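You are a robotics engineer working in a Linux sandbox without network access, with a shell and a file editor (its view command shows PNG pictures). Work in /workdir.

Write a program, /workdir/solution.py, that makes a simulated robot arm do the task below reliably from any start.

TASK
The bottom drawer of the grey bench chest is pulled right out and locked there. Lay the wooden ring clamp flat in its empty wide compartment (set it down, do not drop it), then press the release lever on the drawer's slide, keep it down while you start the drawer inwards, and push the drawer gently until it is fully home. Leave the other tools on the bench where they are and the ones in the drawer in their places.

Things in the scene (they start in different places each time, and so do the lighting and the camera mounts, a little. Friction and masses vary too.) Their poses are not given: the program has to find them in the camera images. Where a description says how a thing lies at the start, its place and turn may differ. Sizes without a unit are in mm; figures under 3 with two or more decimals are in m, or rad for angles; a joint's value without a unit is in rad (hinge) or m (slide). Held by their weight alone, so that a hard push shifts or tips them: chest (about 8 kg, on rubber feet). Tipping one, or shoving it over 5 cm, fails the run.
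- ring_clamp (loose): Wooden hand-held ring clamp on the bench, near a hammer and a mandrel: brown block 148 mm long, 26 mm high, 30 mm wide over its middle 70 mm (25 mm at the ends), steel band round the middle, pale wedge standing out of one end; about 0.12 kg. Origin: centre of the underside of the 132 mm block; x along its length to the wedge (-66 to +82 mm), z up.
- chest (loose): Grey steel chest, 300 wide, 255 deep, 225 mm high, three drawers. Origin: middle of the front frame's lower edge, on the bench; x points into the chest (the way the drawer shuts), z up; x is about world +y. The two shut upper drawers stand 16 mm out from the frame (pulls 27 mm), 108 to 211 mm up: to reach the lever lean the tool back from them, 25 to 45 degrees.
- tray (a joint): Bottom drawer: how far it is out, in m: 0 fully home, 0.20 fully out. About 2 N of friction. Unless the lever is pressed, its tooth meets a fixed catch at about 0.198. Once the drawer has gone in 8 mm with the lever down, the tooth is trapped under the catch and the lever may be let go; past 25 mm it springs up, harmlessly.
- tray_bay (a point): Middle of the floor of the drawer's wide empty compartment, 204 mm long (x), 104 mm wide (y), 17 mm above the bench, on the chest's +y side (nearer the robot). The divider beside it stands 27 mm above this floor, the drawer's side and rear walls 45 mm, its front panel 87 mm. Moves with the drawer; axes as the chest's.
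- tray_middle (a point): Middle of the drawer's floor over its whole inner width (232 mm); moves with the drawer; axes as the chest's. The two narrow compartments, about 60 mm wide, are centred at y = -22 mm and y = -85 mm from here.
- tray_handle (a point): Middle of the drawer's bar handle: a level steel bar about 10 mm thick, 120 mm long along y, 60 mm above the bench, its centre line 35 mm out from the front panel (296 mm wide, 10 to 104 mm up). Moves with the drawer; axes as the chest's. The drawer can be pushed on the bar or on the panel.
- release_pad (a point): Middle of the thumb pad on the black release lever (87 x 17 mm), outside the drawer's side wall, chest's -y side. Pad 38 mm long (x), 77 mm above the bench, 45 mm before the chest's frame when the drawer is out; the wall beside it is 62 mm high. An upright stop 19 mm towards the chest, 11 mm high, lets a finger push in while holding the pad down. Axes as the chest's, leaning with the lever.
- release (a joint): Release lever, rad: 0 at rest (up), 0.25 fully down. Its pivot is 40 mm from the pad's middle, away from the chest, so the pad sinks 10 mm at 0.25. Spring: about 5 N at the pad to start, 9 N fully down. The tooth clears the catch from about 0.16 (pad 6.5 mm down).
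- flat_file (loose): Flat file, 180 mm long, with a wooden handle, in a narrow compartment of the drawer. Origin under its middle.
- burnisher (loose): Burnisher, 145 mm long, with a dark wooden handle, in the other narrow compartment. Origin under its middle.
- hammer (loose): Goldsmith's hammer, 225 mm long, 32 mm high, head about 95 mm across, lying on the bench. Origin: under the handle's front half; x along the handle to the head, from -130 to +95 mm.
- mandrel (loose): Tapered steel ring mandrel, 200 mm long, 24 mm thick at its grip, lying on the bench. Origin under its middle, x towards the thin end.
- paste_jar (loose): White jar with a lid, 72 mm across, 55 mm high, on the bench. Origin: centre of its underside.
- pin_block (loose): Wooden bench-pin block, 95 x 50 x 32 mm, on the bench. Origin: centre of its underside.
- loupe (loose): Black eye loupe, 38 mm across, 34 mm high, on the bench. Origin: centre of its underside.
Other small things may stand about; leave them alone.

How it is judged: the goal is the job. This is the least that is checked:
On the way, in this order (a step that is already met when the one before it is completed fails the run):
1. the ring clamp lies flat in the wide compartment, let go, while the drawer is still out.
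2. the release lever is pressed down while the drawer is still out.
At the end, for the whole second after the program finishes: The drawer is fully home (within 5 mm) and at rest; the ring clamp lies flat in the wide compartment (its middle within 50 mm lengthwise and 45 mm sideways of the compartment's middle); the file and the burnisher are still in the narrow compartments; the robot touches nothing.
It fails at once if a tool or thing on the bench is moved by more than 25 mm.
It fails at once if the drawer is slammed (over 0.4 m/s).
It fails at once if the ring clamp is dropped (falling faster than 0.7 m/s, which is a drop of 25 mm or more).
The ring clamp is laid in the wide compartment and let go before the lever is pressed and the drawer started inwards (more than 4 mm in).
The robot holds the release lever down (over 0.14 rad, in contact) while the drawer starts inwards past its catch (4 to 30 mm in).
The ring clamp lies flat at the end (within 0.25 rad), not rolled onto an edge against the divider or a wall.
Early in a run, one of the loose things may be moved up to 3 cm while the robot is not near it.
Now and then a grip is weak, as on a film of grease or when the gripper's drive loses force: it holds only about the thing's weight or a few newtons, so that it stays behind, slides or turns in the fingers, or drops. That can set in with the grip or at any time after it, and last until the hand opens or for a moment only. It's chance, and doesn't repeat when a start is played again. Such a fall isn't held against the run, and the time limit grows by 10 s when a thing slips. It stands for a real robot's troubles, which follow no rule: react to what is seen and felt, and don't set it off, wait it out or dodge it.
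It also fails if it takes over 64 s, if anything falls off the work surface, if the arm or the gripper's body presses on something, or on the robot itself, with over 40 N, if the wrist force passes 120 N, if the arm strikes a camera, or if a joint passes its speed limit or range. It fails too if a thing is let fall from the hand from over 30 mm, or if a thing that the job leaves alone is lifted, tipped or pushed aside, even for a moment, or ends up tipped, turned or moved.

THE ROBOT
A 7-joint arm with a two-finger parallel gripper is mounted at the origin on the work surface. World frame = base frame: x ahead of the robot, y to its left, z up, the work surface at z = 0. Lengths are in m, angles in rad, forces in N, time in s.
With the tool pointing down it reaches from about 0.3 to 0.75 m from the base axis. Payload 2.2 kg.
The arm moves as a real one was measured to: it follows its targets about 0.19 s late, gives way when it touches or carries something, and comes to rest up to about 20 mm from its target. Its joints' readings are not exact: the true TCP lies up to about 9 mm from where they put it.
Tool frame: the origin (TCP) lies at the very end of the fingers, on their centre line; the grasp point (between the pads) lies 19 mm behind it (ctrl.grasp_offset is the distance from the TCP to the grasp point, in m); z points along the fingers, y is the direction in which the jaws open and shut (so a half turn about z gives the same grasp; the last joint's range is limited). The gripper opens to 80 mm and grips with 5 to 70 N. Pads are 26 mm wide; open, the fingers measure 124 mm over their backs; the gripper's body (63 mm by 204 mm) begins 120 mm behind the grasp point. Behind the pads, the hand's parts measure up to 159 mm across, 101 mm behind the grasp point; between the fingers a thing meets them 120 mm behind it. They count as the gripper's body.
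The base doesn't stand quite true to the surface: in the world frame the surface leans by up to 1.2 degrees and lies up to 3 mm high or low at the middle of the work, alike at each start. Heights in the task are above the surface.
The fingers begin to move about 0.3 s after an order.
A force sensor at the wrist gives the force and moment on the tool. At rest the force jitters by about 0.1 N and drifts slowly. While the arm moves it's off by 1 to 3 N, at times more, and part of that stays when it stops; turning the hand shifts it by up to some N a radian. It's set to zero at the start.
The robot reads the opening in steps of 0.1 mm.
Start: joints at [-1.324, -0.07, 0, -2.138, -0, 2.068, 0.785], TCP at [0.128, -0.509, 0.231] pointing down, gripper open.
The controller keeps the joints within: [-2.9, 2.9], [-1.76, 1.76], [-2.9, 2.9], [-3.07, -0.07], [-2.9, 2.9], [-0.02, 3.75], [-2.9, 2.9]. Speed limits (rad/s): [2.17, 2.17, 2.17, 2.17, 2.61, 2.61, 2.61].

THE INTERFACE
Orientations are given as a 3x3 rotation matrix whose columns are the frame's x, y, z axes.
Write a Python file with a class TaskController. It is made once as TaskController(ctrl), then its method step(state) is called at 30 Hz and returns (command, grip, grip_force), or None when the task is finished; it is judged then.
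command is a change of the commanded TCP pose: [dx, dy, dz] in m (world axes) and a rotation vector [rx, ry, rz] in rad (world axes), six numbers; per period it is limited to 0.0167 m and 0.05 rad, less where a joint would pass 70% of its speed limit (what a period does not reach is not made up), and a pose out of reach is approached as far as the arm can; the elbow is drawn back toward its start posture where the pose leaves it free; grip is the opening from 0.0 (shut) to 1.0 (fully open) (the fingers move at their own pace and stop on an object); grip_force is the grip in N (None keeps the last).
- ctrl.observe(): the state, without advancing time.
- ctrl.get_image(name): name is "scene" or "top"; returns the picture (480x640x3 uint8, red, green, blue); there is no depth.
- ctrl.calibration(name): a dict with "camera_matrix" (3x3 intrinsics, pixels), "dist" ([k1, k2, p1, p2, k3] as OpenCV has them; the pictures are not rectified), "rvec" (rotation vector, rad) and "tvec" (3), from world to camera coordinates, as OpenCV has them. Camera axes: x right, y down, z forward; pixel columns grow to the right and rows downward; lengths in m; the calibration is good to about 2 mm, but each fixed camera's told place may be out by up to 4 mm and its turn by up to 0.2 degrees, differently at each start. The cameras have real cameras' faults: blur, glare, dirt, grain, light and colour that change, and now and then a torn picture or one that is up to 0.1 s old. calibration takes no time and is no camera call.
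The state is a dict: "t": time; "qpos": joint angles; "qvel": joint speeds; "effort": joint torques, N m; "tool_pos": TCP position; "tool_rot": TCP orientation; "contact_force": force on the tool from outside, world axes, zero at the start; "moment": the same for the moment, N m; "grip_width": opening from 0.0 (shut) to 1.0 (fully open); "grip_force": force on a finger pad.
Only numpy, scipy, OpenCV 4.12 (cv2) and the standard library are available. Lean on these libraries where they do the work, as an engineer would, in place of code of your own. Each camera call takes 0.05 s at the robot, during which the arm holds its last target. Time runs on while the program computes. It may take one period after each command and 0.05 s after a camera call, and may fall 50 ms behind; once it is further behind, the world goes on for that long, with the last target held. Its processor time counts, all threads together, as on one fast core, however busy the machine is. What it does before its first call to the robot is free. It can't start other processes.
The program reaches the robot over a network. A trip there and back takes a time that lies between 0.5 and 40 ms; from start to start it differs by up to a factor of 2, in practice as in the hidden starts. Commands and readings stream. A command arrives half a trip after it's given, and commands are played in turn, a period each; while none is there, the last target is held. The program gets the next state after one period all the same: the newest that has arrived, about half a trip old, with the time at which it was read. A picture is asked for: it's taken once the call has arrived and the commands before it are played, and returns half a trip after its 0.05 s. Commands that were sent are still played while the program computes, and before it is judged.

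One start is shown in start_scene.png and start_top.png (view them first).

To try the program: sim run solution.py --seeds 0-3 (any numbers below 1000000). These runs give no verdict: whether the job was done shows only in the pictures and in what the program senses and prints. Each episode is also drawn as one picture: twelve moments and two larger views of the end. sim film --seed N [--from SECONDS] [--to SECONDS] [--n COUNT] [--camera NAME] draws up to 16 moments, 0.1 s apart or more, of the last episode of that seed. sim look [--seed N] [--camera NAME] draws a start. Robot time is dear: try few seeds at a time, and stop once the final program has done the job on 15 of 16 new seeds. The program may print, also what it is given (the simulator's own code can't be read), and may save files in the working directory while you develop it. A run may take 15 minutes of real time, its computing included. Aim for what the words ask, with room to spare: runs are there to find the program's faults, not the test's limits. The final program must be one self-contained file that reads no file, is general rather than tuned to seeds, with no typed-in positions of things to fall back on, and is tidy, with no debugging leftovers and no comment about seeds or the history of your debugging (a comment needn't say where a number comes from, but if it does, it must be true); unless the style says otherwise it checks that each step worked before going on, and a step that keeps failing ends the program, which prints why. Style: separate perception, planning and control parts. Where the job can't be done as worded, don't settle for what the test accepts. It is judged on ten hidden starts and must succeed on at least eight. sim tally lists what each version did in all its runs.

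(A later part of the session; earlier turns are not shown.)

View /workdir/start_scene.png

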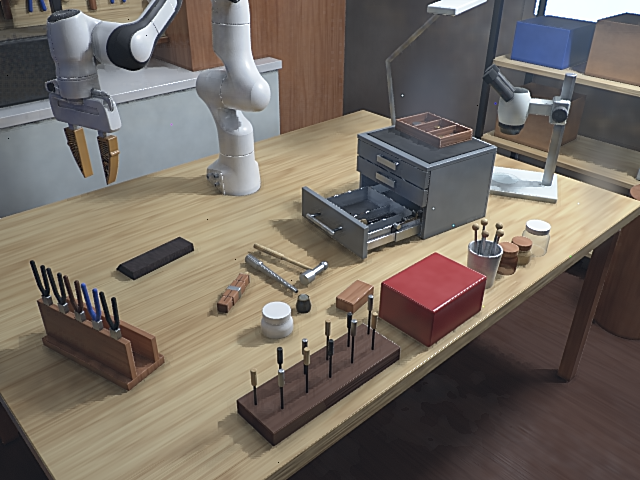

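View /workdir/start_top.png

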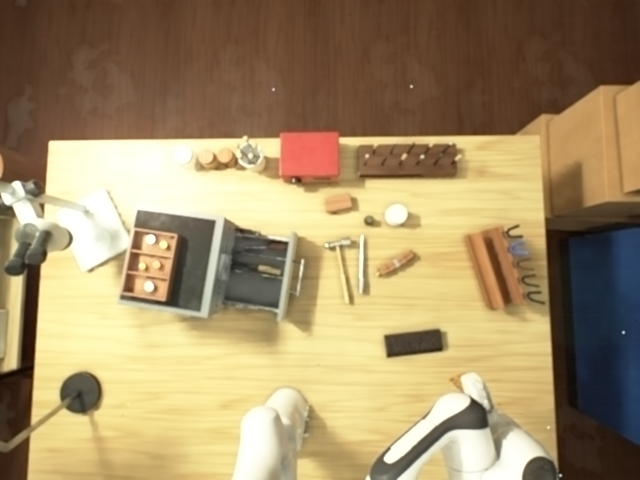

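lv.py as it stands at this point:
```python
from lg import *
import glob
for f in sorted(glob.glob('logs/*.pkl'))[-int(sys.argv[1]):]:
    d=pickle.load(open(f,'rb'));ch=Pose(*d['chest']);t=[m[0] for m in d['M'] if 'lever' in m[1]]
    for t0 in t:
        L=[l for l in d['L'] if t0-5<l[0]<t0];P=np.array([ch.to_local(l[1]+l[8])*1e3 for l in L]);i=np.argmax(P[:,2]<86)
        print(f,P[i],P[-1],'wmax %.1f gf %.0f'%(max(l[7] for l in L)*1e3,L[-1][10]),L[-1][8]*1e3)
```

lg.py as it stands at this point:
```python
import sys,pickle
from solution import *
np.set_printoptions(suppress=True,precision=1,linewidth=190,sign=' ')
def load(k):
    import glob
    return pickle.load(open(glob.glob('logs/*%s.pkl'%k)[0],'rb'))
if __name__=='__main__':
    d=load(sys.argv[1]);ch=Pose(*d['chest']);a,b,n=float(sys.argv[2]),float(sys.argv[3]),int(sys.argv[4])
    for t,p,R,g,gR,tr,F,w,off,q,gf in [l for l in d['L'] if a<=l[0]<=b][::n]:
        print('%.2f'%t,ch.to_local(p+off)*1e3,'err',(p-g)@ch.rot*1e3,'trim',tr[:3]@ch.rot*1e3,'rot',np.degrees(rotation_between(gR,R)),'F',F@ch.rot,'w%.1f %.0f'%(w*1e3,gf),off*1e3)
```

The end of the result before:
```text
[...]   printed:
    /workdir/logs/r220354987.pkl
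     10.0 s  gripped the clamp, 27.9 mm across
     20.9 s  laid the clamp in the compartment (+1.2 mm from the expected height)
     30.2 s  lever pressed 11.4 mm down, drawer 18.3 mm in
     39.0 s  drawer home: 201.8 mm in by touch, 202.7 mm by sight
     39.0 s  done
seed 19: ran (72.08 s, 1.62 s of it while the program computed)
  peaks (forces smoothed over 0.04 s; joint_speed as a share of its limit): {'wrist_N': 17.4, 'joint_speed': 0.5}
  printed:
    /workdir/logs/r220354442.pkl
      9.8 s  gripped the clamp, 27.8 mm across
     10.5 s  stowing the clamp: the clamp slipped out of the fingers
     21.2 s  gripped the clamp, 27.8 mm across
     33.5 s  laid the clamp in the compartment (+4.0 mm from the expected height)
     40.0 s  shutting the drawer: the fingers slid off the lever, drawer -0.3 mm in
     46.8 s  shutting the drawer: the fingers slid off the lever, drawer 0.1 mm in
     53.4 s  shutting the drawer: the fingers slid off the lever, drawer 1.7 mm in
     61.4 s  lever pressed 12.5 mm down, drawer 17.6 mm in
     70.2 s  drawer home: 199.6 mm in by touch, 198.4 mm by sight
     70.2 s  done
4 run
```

```bash
cd /workdir && python3 lv.py 4; python3 lg.py 353023 25.3 27.6 2; echo; python3 lg.py 353023 32.5 35.1 2; echo;  python3 lg.py 353023 38.6 41.8 3
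```

```bash
cd /workdir && for a in "37.8 40" "44.6 46.8" "51 53.4" "57 60"; do python3 lg.py 354442 $a 3 | cut -c1-30,108-200; echo; done
```

```text
logs/r220353021.pkl [ -37.4 -131.9   85.9] [ -17.1 -132.    73. ] wmax 0.4 gf 7 [ 1.2  3.1  2.6]
logs/r220353023.pkl [ -38.2 -130.6   85.7] [ -35.5 -122.9   70.7] wmax 0.5 gf 4 [-0.9  3.   0.4]
logs/r220353023.pkl [ -39.4 -133.6   85.4] [ -36.4 -145.3   71.2] wmax 0.5 gf 1 [-0.9  3.6  1.3]
logs/r220353023.pkl [ -37.  -131.2   85.9] [ -20.  -124.5   69.5] wmax 0.5 gf 6 [-0.3  3.8  1.1]
logs/r220354442.pkl [ -38.2 -131.8   86. ] [ -36.  -125.2   76.2] wmax 0.4 gf 3 [ 1.3  1.9  0.7]
logs/r220354442.pkl [ -38.9 -136.    85.7] [ -38.  -148.3   77.8] wmax 0.5 gf 1 [ 1.4  2.   0.8]
logs/r220354442.pkl [ -37.9 -132.7   85.9] [ -33.9 -127.    73.2] wmax 0.4 gf 5 [ 1.8  2.6  1.4]
logs/r220354442.pkl [ -36.  -135.6   85.9] [ -18.3 -134.4   70.7] wmax 0.4 gf 7 [ 1.1  2.3  1.6]
logs/r220354987.pkl [ -38.  -130.2   85.9] [ -17.4 -128.2   71.8] wmax 0.4 gf 8 [ 2.5  4.   0.5]
25.30 [ -37.4 -133.5   91.7] err [ 0.4 -1.4 -2.4] trim [-0.7  2.   1.8] rot [ 0.3  0.1  0.1] F [ 1.1 -0.4  0.2] w0.4 0 [-0.9  3.   0.4]
25.37 [ -37.4 -133.5   91.7] err [ 0.4 -1.4 -1.6] trim [-0.7  2.2  2. ] rot [ 0.3  0.1  0.1] F [ 1.  -0.4  0.1] w0.4 0 [-0.9  3.   0.4]
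25.43 [ -37.3 -133.5   91.7] err [ 0.5 -1.4  0.1] trim [-0.8  2.4  2. ] rot [ 0.3  0.1  0.1] F [ 1.1 -0.4  0.1] w0.4 0 [-0.9  3.   0.4]
25.50 [ -37.3 -133.5   91.7] err [ 0.5 -1.4  1.9] trim [-0.9  2.7  2. ] rot [ 0.3  0.1  0.1] F [ 1.2 -0.3  0.2] w0.4 0 [-0.9  3.   0.4]
25.57 [ -37.4 -133.5   91.6] err [ 0.4 -1.4  3.4] trim [-1.   2.9  2. ] rot [ 0.3  0.   0.1] F [ 1.1 -0.3  0.2] w0.4 0 [-0.9  3.   0.4]
25.63 [ -37.6 -133.3   91. ] err [ 0.3 -1.3  4.4] trim [-1.   3.1  2. ] rot [ 0.3  0.   0.1] F [ 1.2 -0.3  0.4] w0.4 0 [-0.9  3.   0.4]
25.70 [ -37.8 -132.8   90. ] err [ 0.1 -0.8  5.1] trim [-1.   3.3  2. ] rot [ 0.2  0.   0. ] F [ 1.2 -0.5  0.2] w0.4 0 [-0.9  3.   0.4]
25.77 [ -37.9 -132.2   88.8] err [-0.1 -0.2  5.6] trim [-1.   3.3  2. ] rot [ 0.1  0.1 -0. ] F [ 1.1 -0.2  0.1] w0.4 0 [-0.9  3.   0.4]
25.83 [ -38.1 -131.6   87.5] err [-0.2  0.4  6. ] trim [-1.   3.3  2. ] rot [ 0.1  0.1 -0.1] F [ 1.2 -0.   0.4] w0.4 0 [-0.9  3.   0.4]
25.90 [ -38.2 -130.9   86.3] err [-0.3  1.1  6.4] trim [-1.   3.1  2. ] rot [ 0.   0.2 -0.2] F [ 1.1 -0.4  0.2] w0.4 0 [-0.9  3.   0.4]
25.97 [ -38.2 -130.3   85.1] err [-0.3  1.7  6.9] trim [-0.9  2.9  2. ] rot [-0.1  0.2 -0.2] F [ 1.  -0.6  0.2] w0.4 0 [-0.9  3.   0.4]
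26.03 [ -38.3 -130.    84.2] err [-0.4  2.   7.6] trim [-0.8  2.5  2. ] rot [-0.1  0.2 -0.2] F [ 1.1 -0.7  0.9] w0.4 0 [-0.9  3.   0.4]
26.10 [ -38.2 -130.    83.7] err [-0.3  1.9  8.8] trim [-0.8  2.2  2. ] rot [-0.1  0.1 -0.3] F [ 1.  -0.9  1.2] w0.4 0 [-0.9  3.   0.4]
26.17 [ -38.2 -130.2   83.4] err [-0.3  1.8 10.2] trim [-0.7  1.9  2. ] rot [-0.1  0.  -0.3] F [ 1.1 -1.   1.4] w0.4 1 [-0.9  3.   0.4]
26.23 [ -38.1 -130.3   83.2] err [-0.2  1.7 11.7] trim [-0.7  1.6  2. ] rot [-0.1 -0.  -0.3] F [ 1.1 -1.   1.9] w0.4 1 [-0.9  3.   0.4]
26.30 [ -38.  -130.3   82.8] err [-0.1  1.7 13.3] trim [-0.6  1.5  2. ] rot [-0.1 -0.  -0.3] F [ 0.9 -1.1  2.4] w0.4 1 [-0.9  3.   0.4]
26.37 [ -38.  -130.4   82.4] err [-0.   1.8 15.1] trim [-0.6  1.5  2. ] rot [-0.1 -0.1 -0.3] F [ 0.5 -0.8  3.4] w0.4 1 [-0.9  3.   0.4]
26.43 [ -37.9 -130.4   81.9] err [  0.    1.8  17. ] trim [-0.6  1.5  2. ] rot [-0.  -0.1 -0.3] F [ 0.7 -0.8  3.7] w0.4 2 [-0.9  3.   0.4]
26.50 [ -37.8 -130.4   81.2] err [  0.1   1.9  18.7] trim [-0.6  1.5  2. ] rot [ 0.  -0.1 -0.3] F [ 0.7 -0.7  4.1] w0.4 2 [-0.9  3.   0.4]
26.57 [ -37.7 -130.4   80.2] err [  0.3   2.   20. ] trim [-0.6  1.5  2. ] rot [ 0.1 -0.1 -0.2] F [ 1.  -0.9  4.5] w0.4 2 [-0.9  3.   0.4]
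26.63 [ -37.4 -130.4   78.9] err [  0.6   2.2  21. ] trim [-0.7  1.5  2. ] rot [ 0.1 -0.1 -0.2] F [ 1.2 -1.   5.3] w0.4 2 [-0.9  3.   0.4]
26.70 [ -37.1 -130.4   77.7] err [  0.9   2.3  22.1] trim [-0.8  1.5  2. ] rot [ 0.1 -0.1 -0.2] F [ 0.4 -0.9  6.5] w0.4 3 [-0.9  3.   0.4]
26.77 [ -37.1 -130.5   76.8] err [  0.9   2.2  23.6] trim [-1.   1.5  2. ] rot [ 0.2 -0.2 -0.2] F [ 0.4 -0.4  7.3] w0.4 3 [-0.9  3.   0.4]
26.83 [ -37.1 -130.5   76.2] err [  0.9   2.3  25.3] trim [-1.1  1.5  2. ] rot [ 0.2 -0.2 -0.2] F [ 0.4 -0.3  8.5] w0.4 4 [-0.9  3.   0.4]
26.90 [ -37.1 -130.5   75.9] err [  0.9   2.2  27.4] trim [-1.2  1.5  2. ] rot [ 0.3 -0.2 -0.2] F [ 0.3 -0.2  9.4] w0.4 4 [-0.9  3.   0.4]
26.97 [ -37.1 -130.5   75.6] err [  0.9   2.   29.4] trim [-1.4  1.5  2. ] rot [ 0.4 -0.2 -0.2] F [  0.2   0.1  10.1] w0.4 5 [-0.9  3.   0.4]
27.03 [ -37.1 -130.5   75.2] err [  0.9   1.9  31.3] trim [-1.5  1.5  2. ] rot [ 0.4 -0.2 -0.2] F [ 0.2 -0.  11. ] w0.4 5 [-0.9  3.   0.4]
27.10 [ -37.1 -130.5   74.9] err [  1.    1.6  33.3] trim [-1.6  1.5  2. ] rot [ 0.5 -0.2 -0.2] F [-0.5  0.8 11.4] w0.4 8 [-0.9  3.   0.4]
27.17 [ -36.9 -128.2   73.1] err [  1.1   1.8  33.9] trim [-1.8  1.5  2. ] rot [ 0.4  0.   0. ] F [-2.2  9.8 15.8] w0.4 12 [-0.9  3.   0.4]
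27.23 [ -36.6 -124.9   71.6] err [ 0.  0.  0.] trim [-1.9  1.5  2. ] rot [ 0.5  0.4  0.3] F [-0.9  9.2 14.6] w0.4 8 [-0.9  3.   0.4]
27.30 [ -35.9 -122.4   68.6] err [ 0.7  2.5 -3.1] trim [-2.   1.1  2.3] rot [ 0.4  0.7  0.5] F [ 1.4  2.3  8.4] w0.4 4 [-0.9  3.   0.4]
27.37 [ -35.1 -122.1   65.4] err [ 1.4  2.8 -6.2] trim [-2.2  0.7  3.3] rot [ 0.5  0.7  0.6] F [-0.6  1.2 14.2] w0.4 7 [-0.9  3.   0.4]
27.43 [ -35.1 -122.8   67.6] err [ 1.5  2.1 -4. ] trim [-2.4  0.3  4.1] rot [ 0.5  0.5  0.6] F [ 0.6  4.6  5.9] w0.4 5 [-0.9  3.   0.4]
27.50 [ -35.5 -122.9   70.7] err [ 1.   2.  -0.9] trim [-2.6 -0.   4.3] rot [ 0.4  0.2  0.7] F [ 0.6  4.7  5.5] w0.4 4 [-0.9  3.   0.4]

32.52 [ -38.6 -136.1   91.5] err [ 0.4 -0.9 -0.9] trim [ 2.8 -1.1 -0.5] rot [-0.3  0.3  0.1] F [ 1.3 -0.3  0.1] w0.4 0 [-0.9  3.6  1.3]
32.59 [ -38.5 -136.    91.4] err [ 0.5 -0.9  0.7] trim [ 2.7 -1.  -0.5] rot [-0.3  0.3  0.1] F [ 1.2 -0.4  0.1] w0.4 0 [-0.9  3.6  1.3]
32.66 [ -38.5 -136.    91.2] err [ 0.5 -0.9  2.2] trim [ 2.6 -0.8 -0.5] rot [-0.3  0.2  0.1] F [ 1.2 -0.4  0.3] w0.4 0 [-0.9  3.6  1.3]
32.73 [ -38.6 -136.    90.8] err [ 0.4 -0.8  3.4] trim [ 2.6 -0.7 -0.5] rot [-0.3  0.2  0.1] F [ 1.3 -0.5  0.2] w0.4 0 [-0.9  3.6  1.3]
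32.79 [ -38.8 -135.7   89.9] err [ 0.1 -0.6  4.2] trim [ 2.5 -0.6 -0.5] rot [-0.3  0.1  0.1] F [ 1.  -0.5  0.1] w0.4 0 [-0.9  3.6  1.3]
32.86 [ -39.  -135.1   88.7] err [ 0.  -0.1  4.7] trim [ 2.5 -0.6 -0.5] rot [-0.4  0.1  0.1] F [ 1.1 -0.4 -0.1] w0.4 0 [-0.9  3.6  1.3]
32.92 [ -39.1 -134.5   87.5] err [-0.1  0.6  5.1] trim [ 2.6 -0.6 -0.5] rot [-0.5  0.1  0.2] F [ 1.  -0.7  0.2] w0.4 0 [-0.9  3.6  1.3]
32.99 [ -39.3 -133.9   86. ] err [-0.3  1.2  5.3] trim [ 2.6 -0.8 -0.5] rot [-0.5  0.1  0.2] F [ 1.  -0.8  0.1] w0.4 0 [-0.9  3.6  1.3]
33.06 [ -39.5 -133.4   84.6] err [-0.4  1.7  5.5] trim [ 2.7 -1.1 -0.5] rot [-0.6  0.1  0.2] F [ 1.4 -0.8  0.1] w0.4 0 [-0.9  3.6  1.3]
33.12 [ -39.6 -133.    83.1] err [-0.6  2.1  5.7] trim [ 2.8 -1.4 -0.5] rot [-0.6  0.   0.2] F [ 0.8 -0.5  0.1] w0.4 0 [-0.9  3.6  1.3]
33.19 [ -39.8 -132.8   81.4] err [-0.7  2.2  5.6] trim [ 2.9 -1.8 -0.5] rot [-0.6  0.   0.2] F [ 1.  -0.7  0.1] w0.4 0 [-0.9  3.6  1.3]
33.26 [ -39.9 -132.8   79.6] err [-0.9  2.3  5.5] trim [ 3.  -2.2 -0.5] rot [-0.6  0.   0.2] F [ 1.2 -0.6  0.6] w0.4 0 [-0.9  3.6  1.3]
33.33 [ -40.  -132.7   78. ] err [-0.9  2.3  5.6] trim [ 3.2 -2.6 -0.5] rot [-0.6  0.   0.2] F [ 1.  -0.5  1.8] w0.4 1 [-0.9  3.6  1.3]
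33.39 [ -39.9 -132.7   77.2] err [-0.8  2.3  6.8] trim [ 3.3 -2.8 -0.5] rot [-0.6  0.   0.3] F [ 0.7 -0.2  3. ] w0.4 2 [-0.9  3.6  1.3]
33.46 [ -39.7 -132.9   77.1] err [-0.7  2.   9.1] trim [ 3.5 -2.8 -0.5] rot [-0.6 -0.   0.3] F [ 0.6 -0.2  3.5] w0.4 2 [-0.9  3.6  1.3]
33.52 [ -39.7 -132.9   77. ] err [-0.7  1.9 11.3] trim [ 3.6 -2.8 -0.5] rot [-0.6 -0.   0.3] F [ 0.5 -0.1  4. ] w0.4 2 [-0.9  3.6  1.3]
33.59 [ -39.8 -132.9   76.5] err [-0.7  1.7 13.1] trim [ 3.7 -2.8 -0.6] rot [-0.6 -0.1  0.3] F [ 0.3  0.3  4.9] w0.4 2 [-0.9  3.6  1.3]
33.66 [ -39.7 -133.    76. ] err [-0.6  1.5 14.9] trim [ 3.8 -2.8 -0.6] rot [-0.6 -0.1  0.3] F [ 0.   0.2  6.1] w0.4 3 [-0.9  3.6  1.3]
33.73 [ -39.6 -133.    75.4] err [-0.5  1.2 16.7] trim [ 3.9 -2.8 -0.6] rot [-0.5 -0.1  0.3] F [ 0.2  0.4  6.4] w0.4 3 [-0.9  3.6  1.3]
33.79 [ -39.4 -133.    74.5] err [-0.3  1.  18.1] trim [ 4.  -2.8 -0.6] rot [-0.4 -0.1  0.3] F [ 0.   0.5  6.9] w0.4 3 [-0.9  3.6  1.3]
33.86 [ -39.2 -133.    73.3] err [-0.1  0.7 19. ] trim [ 4.  -2.8 -0.6] rot [-0.3 -0.1  0.3] F [-0.1  0.7  7.1] w0.4 3 [-0.9  3.6  1.3]
33.92 [ -39.  -133.    71.9] err [  0.2   0.3  19.6] trim [ 4.  -2.8 -0.6] rot [-0.2 -0.1  0.2] F [-0.1  0.4  7.7] w0.4 4 [-0.9  3.6  1.3]
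33.99 [ -38.7 -133.    70.4] err [  0.4   0.   20.1] trim [ 4.  -2.8 -0.6] rot [-0.1 -0.1  0.2] F [-0.6  0.5  9.7] w0.4 4 [-0.9  3.6  1.3]
34.06 [ -38.6 -133.1   69.8] err [ 0.5 -0.5 20.9] trim [ 3.9 -2.8 -0.6] rot [ 0.1 -0.1  0.2] F [-0.9  1.3 11.4] w0.4 5 [-0.9  3.6  1.3]
34.12 [ -38.8 -133.3   69.9] err [ 0.4 -1.3 22.1] trim [ 3.8 -2.8 -0.6] rot [ 0.2 -0.1  0.1] F [-0.6  1.8 11.2] w0.4 5 [-0.9  3.6  1.3]
34.19 [ -38.7 -133.3   69.7] err [ 0.4 -2.  23.1] trim [ 3.8 -2.8 -0.6] rot [ 0.3 -0.1  0.1] F [-0.8  1.9 11.9] w0.4 5 [-0.9  3.6  1.3]
34.26 [ -38.7 -133.3   69.6] err [ 0.5 -2.7 23.8] trim [ 3.7 -2.8 -0.6] rot [ 0.4 -0.1  0.1] F [-0.9  2.1 12.6] w0.4 6 [-0.9  3.6  1.3]
34.33 [ -38.8 -133.3   69.5] err [ 0.4 -3.5 24.5] trim [ 3.7 -2.8 -0.6] rot [ 0.5 -0.1  0.1] F [-0.9  2.1 13. ] w0.4 6 [-0.9  3.6  1.3]
34.39 [ -38.7 -133.2   69.4] err [-0.9 -4.1 25. ] trim [ 3.7 -2.8 -0.6] rot [ 0.5 -0.1  0.1] F [-1.1  1.6 13.2] w0.4 6 [-0.9  3.6  1.3]
34.46 [ -38.7 -133.1   69.4] err [-2.2 -4.5 25.6] trim [ 3.7 -2.8 -0.6] rot [ 0.6 -0.1  0.1] F [-0.9  1.3 13.4] w0.4 6 [-0.9  3.6  1.3]
34.52 [ -38.5 -133.1   69.3] err [-3.4 -5.  26. ] trim [ 3.7 -2.8 -0.6] rot [ 0.6 -0.2  0.1] F [-1.4  1.4 13.9] w0.4 6 [-0.9  3.6  1.3]
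34.59 [ -38.2 -133.7   69.1] err [-4.4 -6.  26.4] trim [ 3.7 -2.8 -0.6] rot [ 0.7 -0.3 -0. ] F [-0.5 -1.6 11.4] w0.4 8 [-0.9  3.6  1.3]
34.66 [ -37.9 -138.1   68.5] err [ 0.  0.  0.] trim [ 3.7 -2.8 -0.6] rot [ 0.6 -0.9 -0.6] F [ 0.  -4.6 11.4] w0.4 7 [-0.9  3.6  1.3]
34.73 [ -37.1 -141.2   67.7] err [ 0.8 -3.  -0.8] trim [ 3.6 -2.4 -0.5] rot [ 0.5 -1.3 -0.9] F [-1.1 -4.  11. ] w0.4 4 [-0.9  3.6  1.3]
34.79 [ -36.3 -141.8   67.1] err [ 1.6 -3.6 -1.4] trim [ 3.3 -1.8 -0.2] rot [ 0.5 -1.4 -1. ] F [-1.4 -3.3 10.2] w0.4 5 [-0.9  3.6  1.3]
34.86 [ -36.3 -143.3   68.7] err [ 1.6 -5.2  0.2] trim [ 3.1 -1.  -0.2] rot [ 0.6 -1.6 -1. ] F [ 0.6 -0.8  6.1] w0.4 2 [-0.9  3.6  1.3]
34.92 [ -36.4 -145.3   71.2] err [ 1.5 -7.1  2.7] trim [ 2.8  0.1 -0.6] rot [ 0.7 -1.8 -0.9] F [ 0.6 -1.6  3.8] w0.4 1 [-0.9  3.6  1.3]

38.62 [ -38.1 -130.3   95.1] err [-1.2  1.7  1. ] trim [ 6.1 -7.1  2.1] rot [-0.6  0.7 -0.5] F [ 1.  -0.6  0.4] w0.4 0 [-0.3  3.8  1.1]
38.72 [ -37.8 -130.5   94.7] err [-0.8  1.5  0.6] trim [ 6.3 -7.5  2. ] rot [-0.5  0.6 -0.4] F [ 0.8 -0.7  0.5] w0.4 0 [-0.3  3.8  1.1]
38.82 [ -37.5 -130.7   94.3] err [-0.5  1.3  0.3] trim [ 6.5 -7.8  1.9] rot [-0.4  0.5 -0.4] F [ 0.9 -0.6  0.2] w0.4 0 [-0.3  3.8  1.1]
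38.92 [ -37.2 -130.8   94. ] err [-0.2  1.2 -0.1] trim [ 6.5 -8.1  1.8] rot [-0.4  0.4 -0.3] F [ 1.  -0.4  0.3] w0.4 0 [-0.3  3.8  1.1]
39.02 [ -36.9 -130.9   93.7] err [ 0.   1.   2.2] trim [ 6.6 -8.4  1.8] rot [-0.4  0.4 -0.2] F [ 0.6 -0.4  0.1] w0.4 0 [-0.3  3.8  1.1]
39.12 [ -36.8 -131.1   93.5] err [ 0.2  0.9  4.4] trim [ 6.5 -8.6  1.8] rot [-0.3  0.3 -0.2] F [ 0.7 -0.5  0.3] w0.4 0 [-0.3  3.8  1.1]
39.22 [ -36.8 -131.2   92.6] err [ 0.2  0.7  6. ] trim [ 6.5 -8.8  1.8] rot [-0.3  0.2 -0.2] F [ 0.9 -0.6  0.6] w0.4 0 [-0.3  3.8  1.1]
39.32 [ -36.9 -131.3   90.6] err [ 0.2  0.6  6.5] trim [ 6.4 -9.   1.8] rot [-0.3  0.2 -0.1] F [ 0.9 -0.7  0.6] w0.4 0 [-0.3  3.8  1.1]
39.42 [ -36.9 -131.3   87.9] err [ 0.1  0.7  6.3] trim [ 6.4 -9.1  1.8] rot [-0.2  0.2 -0.1] F [ 0.8 -0.5  0.4] w0.4 0 [-0.3  3.8  1.1]
39.52 [ -37.  -131.2   84.9] err [ 0.   0.8  5.9] trim [ 6.4 -9.3  1.8] rot [-0.2  0.1 -0.1] F [ 1.1 -0.6  0.5] w0.4 0 [-0.3  3.8  1.1]
39.62 [ -37.  -131.1   82.1] err [ 0.   0.8  5.6] trim [ 6.4 -9.5  1.8] rot [-0.2  0.1 -0.1] F [ 0.8 -0.9  0.1] w0.4 0 [-0.3  3.8  1.1]
39.72 [ -37.  -131.3   79.6] err [ 0.   0.6  5.5] trim [ 6.4 -9.7  1.8] rot [-0.2  0.1 -0. ] F [ 0.8 -0.9  0.6] w0.4 0 [-0.3  3.8  1.1]
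39.82 [ -36.9 -131.5   77.7] err [ 0.2  0.4  6.1] trim [ 6.4 -9.9  1.8] rot [-0.1  0.1 -0. ] F [ 0.6 -0.3  2. ] w0.4 1 [-0.3  3.8  1.1]
39.92 [ -36.7 -131.8   77. ] err [ 0.4 -0.2  8.6] trim [ 6.3 -9.9  1.8] rot [ 0.   0.1  0. ] F [ 0.3  0.4  2.7] w0.4 1 [-0.3  3.8  1.1]
40.02 [ -36.7 -131.9   76.6] err [ 0.5 -0.7 11.7] trim [ 6.2 -9.9  1.8] rot [ 0.   0.1  0. ] F [-0.   0.5  3.8] w0.4 2 [-0.3  3.8  1.1]
40.12 [ -36.5 -131.8   76. ] err [ 0.6 -1.3 14.6] trim [ 6.1 -9.9  1.8] rot [ 0.1  0.   0.1] F [-0.7  1.1  5.2] w0.4 2 [-0.3  3.8  1.1]
40.22 [ -36.4 -131.9   75.1] err [ 0.7 -2.2 17.2] trim [ 5.9 -9.9  1.8] rot [ 0.1  0.   0.1] F [-0.9  1.5  6. ] w0.4 3 [-0.3  3.8  1.1]
40.32 [ -36.3 -131.8   73.6] err [ 0.9 -3.1 19.1] trim [ 5.8 -9.9  1.8] rot [ 0.2 -0.   0.1] F [-0.2  1.5  6.6] w0.4 3 [-0.3  3.8  1.1]
40.42 [ -36.  -131.8   71.7] err [ 1.1 -3.9 20.1] trim [ 5.5 -9.9  1.8] rot [ 0.3 -0.   0.1] F [-0.4  1.2  7. ] w0.4 3 [-0.3  3.8  1.1]
40.52 [ -35.8 -131.7   69.7] err [ 1.4 -4.7 21.1] trim [ 5.2 -9.9  1.9] rot [ 0.4 -0.   0.1] F [-1.1  1.7  9.6] w0.4 4 [-0.3  3.8  1.1]
40.62 [ -35.6 -131.9   69.4] err [ 1.6 -6.1 23.1] trim [ 4.9 -9.9  1.9] rot [ 0.6 -0.1  0.1] F [-0.8  2.5 10.4] w0.4 5 [-0.3  3.8  1.1]
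40.72 [ -35.5 -131.9   69.2] err [ 1.7 -7.4 24.9] trim [ 4.5 -9.9  1.9] rot [ 0.7 -0.1  0.1] F [-1.1  2.4 11.4] w0.4 5 [-0.3  3.8  1.1]
40.82 [ -35.4 -131.9   69. ] err [ 1.1 -8.8 26.2] trim [ 4.2 -9.9  1.9] rot [ 0.7 -0.1  0.1] F [-1.   2.6 12.3] w0.4 6 [-0.3  3.8  1.1]
40.92 [ -35.3 -131.7   68.8] err [ -0.8 -10.   27.2] trim [ 4.2 -9.9  1.9] rot [ 0.8 -0.1  0.1] F [-0.7  2.  13. ] w0.4 6 [-0.3  3.8  1.1]
41.02 [ -35.1 -131.7   68.6] err [ -2.6 -11.1  27.8] trim [ 4.2 -9.9  1.9] rot [ 0.9 -0.2  0.1] F [-1.3  2.1 14.1] w0.4 6 [-0.3  3.8  1.1]
41.12 [ -34.1 -131.6   68.4] err [ -3.5 -12.4  28. ] trim [ 4.2 -9.9  1.9] rot [ 1.  -0.2 -0. ] F [-1.4  2.2 14.8] w0.4 7 [-0.3  3.8  1.1]
41.22 [ -31.9 -131.6   68.3] err [ -3.4 -13.6  28.1] trim [ 4.2 -9.9  1.9] rot [ 1.1 -0.2 -0. ] F [-1.3  1.9 14.7] w0.4 7 [-0.3  3.8  1.1]
41.32 [ -29.1 -130.7   67.9] err [ -2.6 -14.   27.9] trim [ 4.2 -9.9  1.9] rot [ 1.2 -0.2  0. ] F [-2.   4.9 15.3] w0.5 11 [-0.3  3.8  1.1]
41.42 [ -24.9 -125.6   66.3] err [ 0.  0.  0.] trim [ 4.2 -9.9  1.9] rot [ 1.3  0.3  0.3] F [-0.2  9.3 16.1] w0.4 9 [-0.3  3.8  1.1]
41.52 [ -21.3 -123.2   66. ] err [ 3.6  2.4 -0.4] trim [  3.6 -10.4   1.9] rot [ 1.4  0.4  0.5] F [-0.2  3.6 14.8] w0.4 8 [-0.3  3.8  1.1]
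41.62 [ -20.  -123.9   67.9] err [ 5.   1.7  1.6] trim [  2.4 -10.9   1.8] rot [ 1.4  0.2  0.6] F [-0.8  6.3  6. ] w0.4 6 [-0.3  3.8  1.1]
41.72 [ -20.1 -124.7   70.1] err [ 0.2  0.  -0.4] trim [  1.5 -11.1   1.3] rot [ 1.3  0.   0.6] F [-1.   8.5  6.3] w0.4 6 [-0.3  3.8  1.1]
```

```text
37.81 [ -37.9 -134.8   95.3] e0.6] w0.4 0 [ 1.3  1.9  0.7]
37.91 [ -37.9 -135.1   95.4] e0.7] w0.4 0 [ 1.3  1.9  0.7]
38.01 [ -37.7 -135.4   95.4] e0.7] w0.4 0 [ 1.3  1.9  0.7]
38.11 [ -37.6 -135.6   95.2] e0.6] w0.4 0 [ 1.3  1.9  0.7]
38.21 [ -37.4 -135.8   95. ] e0.5] w0.4 0 [ 1.3  1.9  0.7]
38.31 [ -37.3 -135.6   94.7] e0.7] w0.4 0 [ 1.3  1.9  0.7]
38.41 [ -37.3 -135.2   94.1] e0.6] w0.4 0 [ 1.3  1.9  0.7]
38.51 [ -37.4 -134.7   93.3] e0.5] w0.4 0 [ 1.3  1.9  0.7]
38.61 [ -37.7 -133.8   91.8] e0.2] w0.4 0 [ 1.3  1.9  0.7]
38.71 [ -37.9 -132.8   89.7] e0.7] w0.4 0 [ 1.3  1.9  0.7]
38.81 [ -38.2 -132.    87.4] e0.3] w0.4 0 [ 1.3  1.9  0.7]
38.91 [ -38.1 -132.    85.5] e1.4] w0.4 1 [ 1.3  1.9  0.7]
39.01 [ -37.8 -132.2   85.1] e2.3] w0.4 1 [ 1.3  1.9  0.7]
39.11 [ -37.8 -132.3   84.8] e2.7] w0.4 1 [ 1.3  1.9  0.7]
39.21 [ -37.7 -132.3   83.8] e3.2] w0.4 2 [ 1.3  1.9  0.7]
39.31 [ -37.3 -132.3   81.9] e4.9] w0.4 3 [ 1.3  1.9  0.7]
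39.41 [ -37.1 -132.5   80.6] e5.7] w0.4 3 [ 1.3  1.9  0.7]
39.51 [ -37.3 -132.5   79.3] e6.6] w0.4 3 [ 1.3  1.9  0.7]
39.61 [ -36.9 -129.9   76.8] e1.6] w0.4 9 [ 1.3  1.9  0.7]
39.71 [ -36.3 -126.7   75.1] e] w0.4 6 [ 1.3  1.9  0.7]
39.81 [ -36.1 -125.4   74.5] e1.4] w0.4 5 [ 1.3  1.9  0.7]
39.91 [ -36.  -125.5   75.7] e4.4] w0.4 4 [ 1.3  1.9  0.7]

44.61 [ -38.4 -137.5   94.6] e0.5] w0.4 0 [ 1.4  2.   0.8]
44.71 [ -38.1 -137.8   94.4] e0.3] w0.4 0 [ 1.4  2.   0.8]
44.81 [ -38.  -138.1   94.3] e0.4] w0.4 0 [ 1.4  2.   0.8]
44.91 [ -37.9 -138.3   94.2] e0.4] w0.4 0 [ 1.4  2.   0.8]
45.01 [ -37.8 -138.5   94.2] e0.3] w0.4 0 [ 1.4  2.   0.8]
45.11 [ -37.7 -138.7   94.2] e0.4] w0.4 0 [ 1.4  2.   0.8]
45.21 [ -37.7 -138.7   94. ] e0.3] w0.4 0 [ 1.4  2.   0.8]
45.31 [ -38.  -138.3   92.8] e0.1] w0.4 0 [ 1.4  2.   0.8]
45.41 [ -38.4 -137.4   90.5] e0.3] w0.4 0 [ 1.4  2.   0.8]
45.51 [ -38.7 -136.3   87.6] e0.4] w0.4 0 [ 1.4  2.   0.8]
45.61 [ -38.8 -136.    85.2] e1.4] w0.4 1 [ 1.4  2.   0.8]
45.71 [ -38.5 -136.3   84.9] e2.2] w0.4 1 [ 1.4  2.   0.8]
45.81 [ -38.5 -136.4   84.6] e2.9] w0.4 2 [ 1.4  2.   0.8]
45.91 [ -38.5 -136.3   83.4] e3.6] w0.4 2 [ 1.4  2.   0.8]
46.01 [ -38.1 -136.3   81.3] e4.1] w0.4 2 [ 1.4  2.   0.8]
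46.11 [ -37.6 -136.3   79.1] e6.5] w0.4 4 [ 1.4  2.   0.8]
46.21 [ -37.4 -136.5   78.6] e7.7] w0.4 4 [ 1.4  2.   0.8]
46.31 [ -37.5 -136.5   78.3] e8.5] w0.4 4 [ 1.4  2.   0.8]
46.41 [ -37.8 -139.    77.4] e6.4] w0.4 8 [ 1.4  2.   0.8]
46.51 [ -38.  -144.1   76.1] e9.3] w0.4 4 [ 1.4  2.   0.8]
46.61 [ -38.1 -145.2   74.8] e8.3] w0.4 4 [ 1.4  2.   0.8]
46.71 [ -37.9 -147.5   77. ] e2.9] w0.4 1 [ 1.4  2.   0.8]

51.01 [ -40.7 -128.7   94.2] e0.7] w0.4 0 [ 1.8  2.6  1.4]
51.11 [ -40.2 -129.8   94.7] e0.4] w0.4 0 [ 1.8  2.6  1.4]
51.21 [ -39.7 -130.9   95. ] e0.6] w0.4 0 [ 1.8  2.6  1.4]
51.31 [ -39.2 -131.8   95. ] e0.3] w0.4 0 [ 1.8  2.6  1.4]
51.41 [ -38.7 -132.5   94.8] e0.5] w0.4 0 [ 1.8  2.6  1.4]
51.51 [ -38.4 -132.9   94.4] e0.6] w0.4 0 [ 1.8  2.6  1.4]
51.61 [ -38.2 -133.    94. ] e0.7] w0.4 0 [ 1.8  2.6  1.4]
51.71 [ -38.  -133.    93.7] e0.8] w0.4 0 [ 1.8  2.6  1.4]
51.81 [ -38.  -132.9   93.5] e0.8] w0.4 0 [ 1.8  2.6  1.4]
51.91 [ -37.9 -132.9   93.1] e0.7] w0.4 0 [ 1.8  2.6  1.4]
52.01 [ -38.  -132.9   91.6] e0.8] w0.4 0 [ 1.8  2.6  1.4]
52.11 [ -38.  -132.8   89.2] e0.8] w0.4 0 [ 1.8  2.6  1.4]
52.21 [ -38.  -132.7   86.5] e0.7] w0.4 1 [ 1.8  2.6  1.4]
52.31 [ -37.6 -132.9   85.4] e2.3] w0.4 1 [ 1.8  2.6  1.4]
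52.41 [ -37.5 -133.1   85.3] e2.6] w0.4 1 [ 1.8  2.6  1.4]
52.51 [ -37.4 -133.1   84.5] e2.9] w0.4 2 [ 1.8  2.6  1.4]
52.61 [ -37.2 -133.    82.7] e3.5] w0.4 2 [ 1.8  2.6  1.4]
52.71 [ -36.7 -133.    80.4] e5.1] w0.4 3 [ 1.8  2.6  1.4]
52.81 [ -36.3 -133.2   79.4] e7.4] w0.4 4 [ 1.8  2.6  1.4]
52.91 [ -36.3 -133.2   79.1] e7.2] w0.4 6 [ 1.8  2.6  1.4]
53.01 [ -35.9 -131.    77. ] e2.4] w0.4 11 [ 1.8  2.6  1.4]
53.11 [ -35.4 -128.    75.4] e2.8] w0.4 8 [ 1.8  2.6  1.4]
53.21 [ -35.  -125.9   73.2] e6.3] w0.4 3 [ 1.8  2.6  1.4]
53.31 [ -34.  -125.7   70.2] e5.5] w0.4 4 [ 1.8  2.6  1.4]

57.02 [ -49.  -126.4  112.1] e6 -0.6] w0.4 0 [ 1.1  2.3  1.6]
57.12 [ -45.5 -126.3  105.9] e0.8] w0.4 0 [ 1.1  2.3  1.6]
57.22 [ -42.6 -127.5  101.6] e0.6] w0.4 0 [ 1.1  2.3  1.6]
57.32 [ -40.7 -129.5   99.6] e0.8] w0.4 0 [ 1.1  2.3  1.6]
57.42 [ -39.3 -131.8   98.5] e0.8] w0.4 0 [ 1.1  2.3  1.6]
57.52 [ -38.2 -133.7   97.6] e0.5] w0.4 0 [ 1.1  2.3  1.6]
57.62 [ -37.4 -135.2   96.6] e0.4] w0.4 0 [ 1.1  2.3  1.6]
57.72 [ -36.9 -136.1   95.5] e0.6] w0.4 0 [ 1.1  2.3  1.6]
57.82 [ -36.6 -136.5   94.5] e0.5] w0.4 0 [ 1.1  2.3  1.6]
57.92 [ -36.4 -136.8   93.7] e0.4] w0.4 0 [ 1.1  2.3  1.6]
58.02 [ -36.2 -137.1   93.5] e0.4] w0.4 0 [ 1.1  2.3  1.6]
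58.12 [ -35.9 -137.4   93.5] e0.3] w0.4 0 [ 1.1  2.3  1.6]
58.22 [ -35.6 -137.6   93.6] e0.5] w0.4 0 [ 1.1  2.3  1.6]
58.32 [ -35.3 -137.8   93.8] e0.4] w0.4 0 [ 1.1  2.3  1.6]
58.42 [ -35.  -138.    93.9] e0.4] w0.4 0 [ 1.1  2.3  1.6]
58.52 [ -34.8 -138.1   94. ] e0.4] w0.4 0 [ 1.1  2.3  1.6]
58.62 [ -34.8 -138.2   93.8] e0.2] w0.4 0 [ 1.1  2.3  1.6]
58.72 [ -35.1 -137.8   92.5] e0.2] w0.4 0 [ 1.1  2.3  1.6]
58.82 [ -35.5 -136.9   90. ] e0.3] w0.4 0 [ 1.1  2.3  1.6]
58.92 [ -35.8 -135.9   86.9] e0.3] w0.4 0 [ 1.1  2.3  1.6]
59.02 [ -36.1 -135.    83.8] e0.3] w0.4 0 [ 1.1  2.3  1.6]
59.12 [ -36.3 -134.5   81. ] e0.4] w0.4 0 [ 1.1  2.3  1.6]
59.22 [ -36.2 -134.7   79.5] e2.1] w0.4 1 [ 1.1  2.3  1.6]
59.32 [ -36.1 -134.8   79.2] e2.7] w0.4 1 [ 1.1  2.3  1.6]
59.42 [ -36.  -134.9   78.7] e3.8] w0.4 2 [ 1.1  2.3  1.6]
59.52 [ -35.9 -135.    77.9] e5.1] w0.4 3 [ 1.1  2.3  1.6]
59.62 [ -35.8 -135.    76.7] e5.7] w0.4 3 [ 1.1  2.3  1.6]
59.72 [ -35.5 -135.    74.8] e6.3] w0.4 3 [ 1.1  2.3  1.6]
59.82 [ -35.2 -135.    72.5] e6.9] w0.4 3 [ 1.1  2.3  1.6]
59.92 [ -35.  -135.2   71.7] e9.6] w0.4 5 [ 1.1  2.3  1.6]
```

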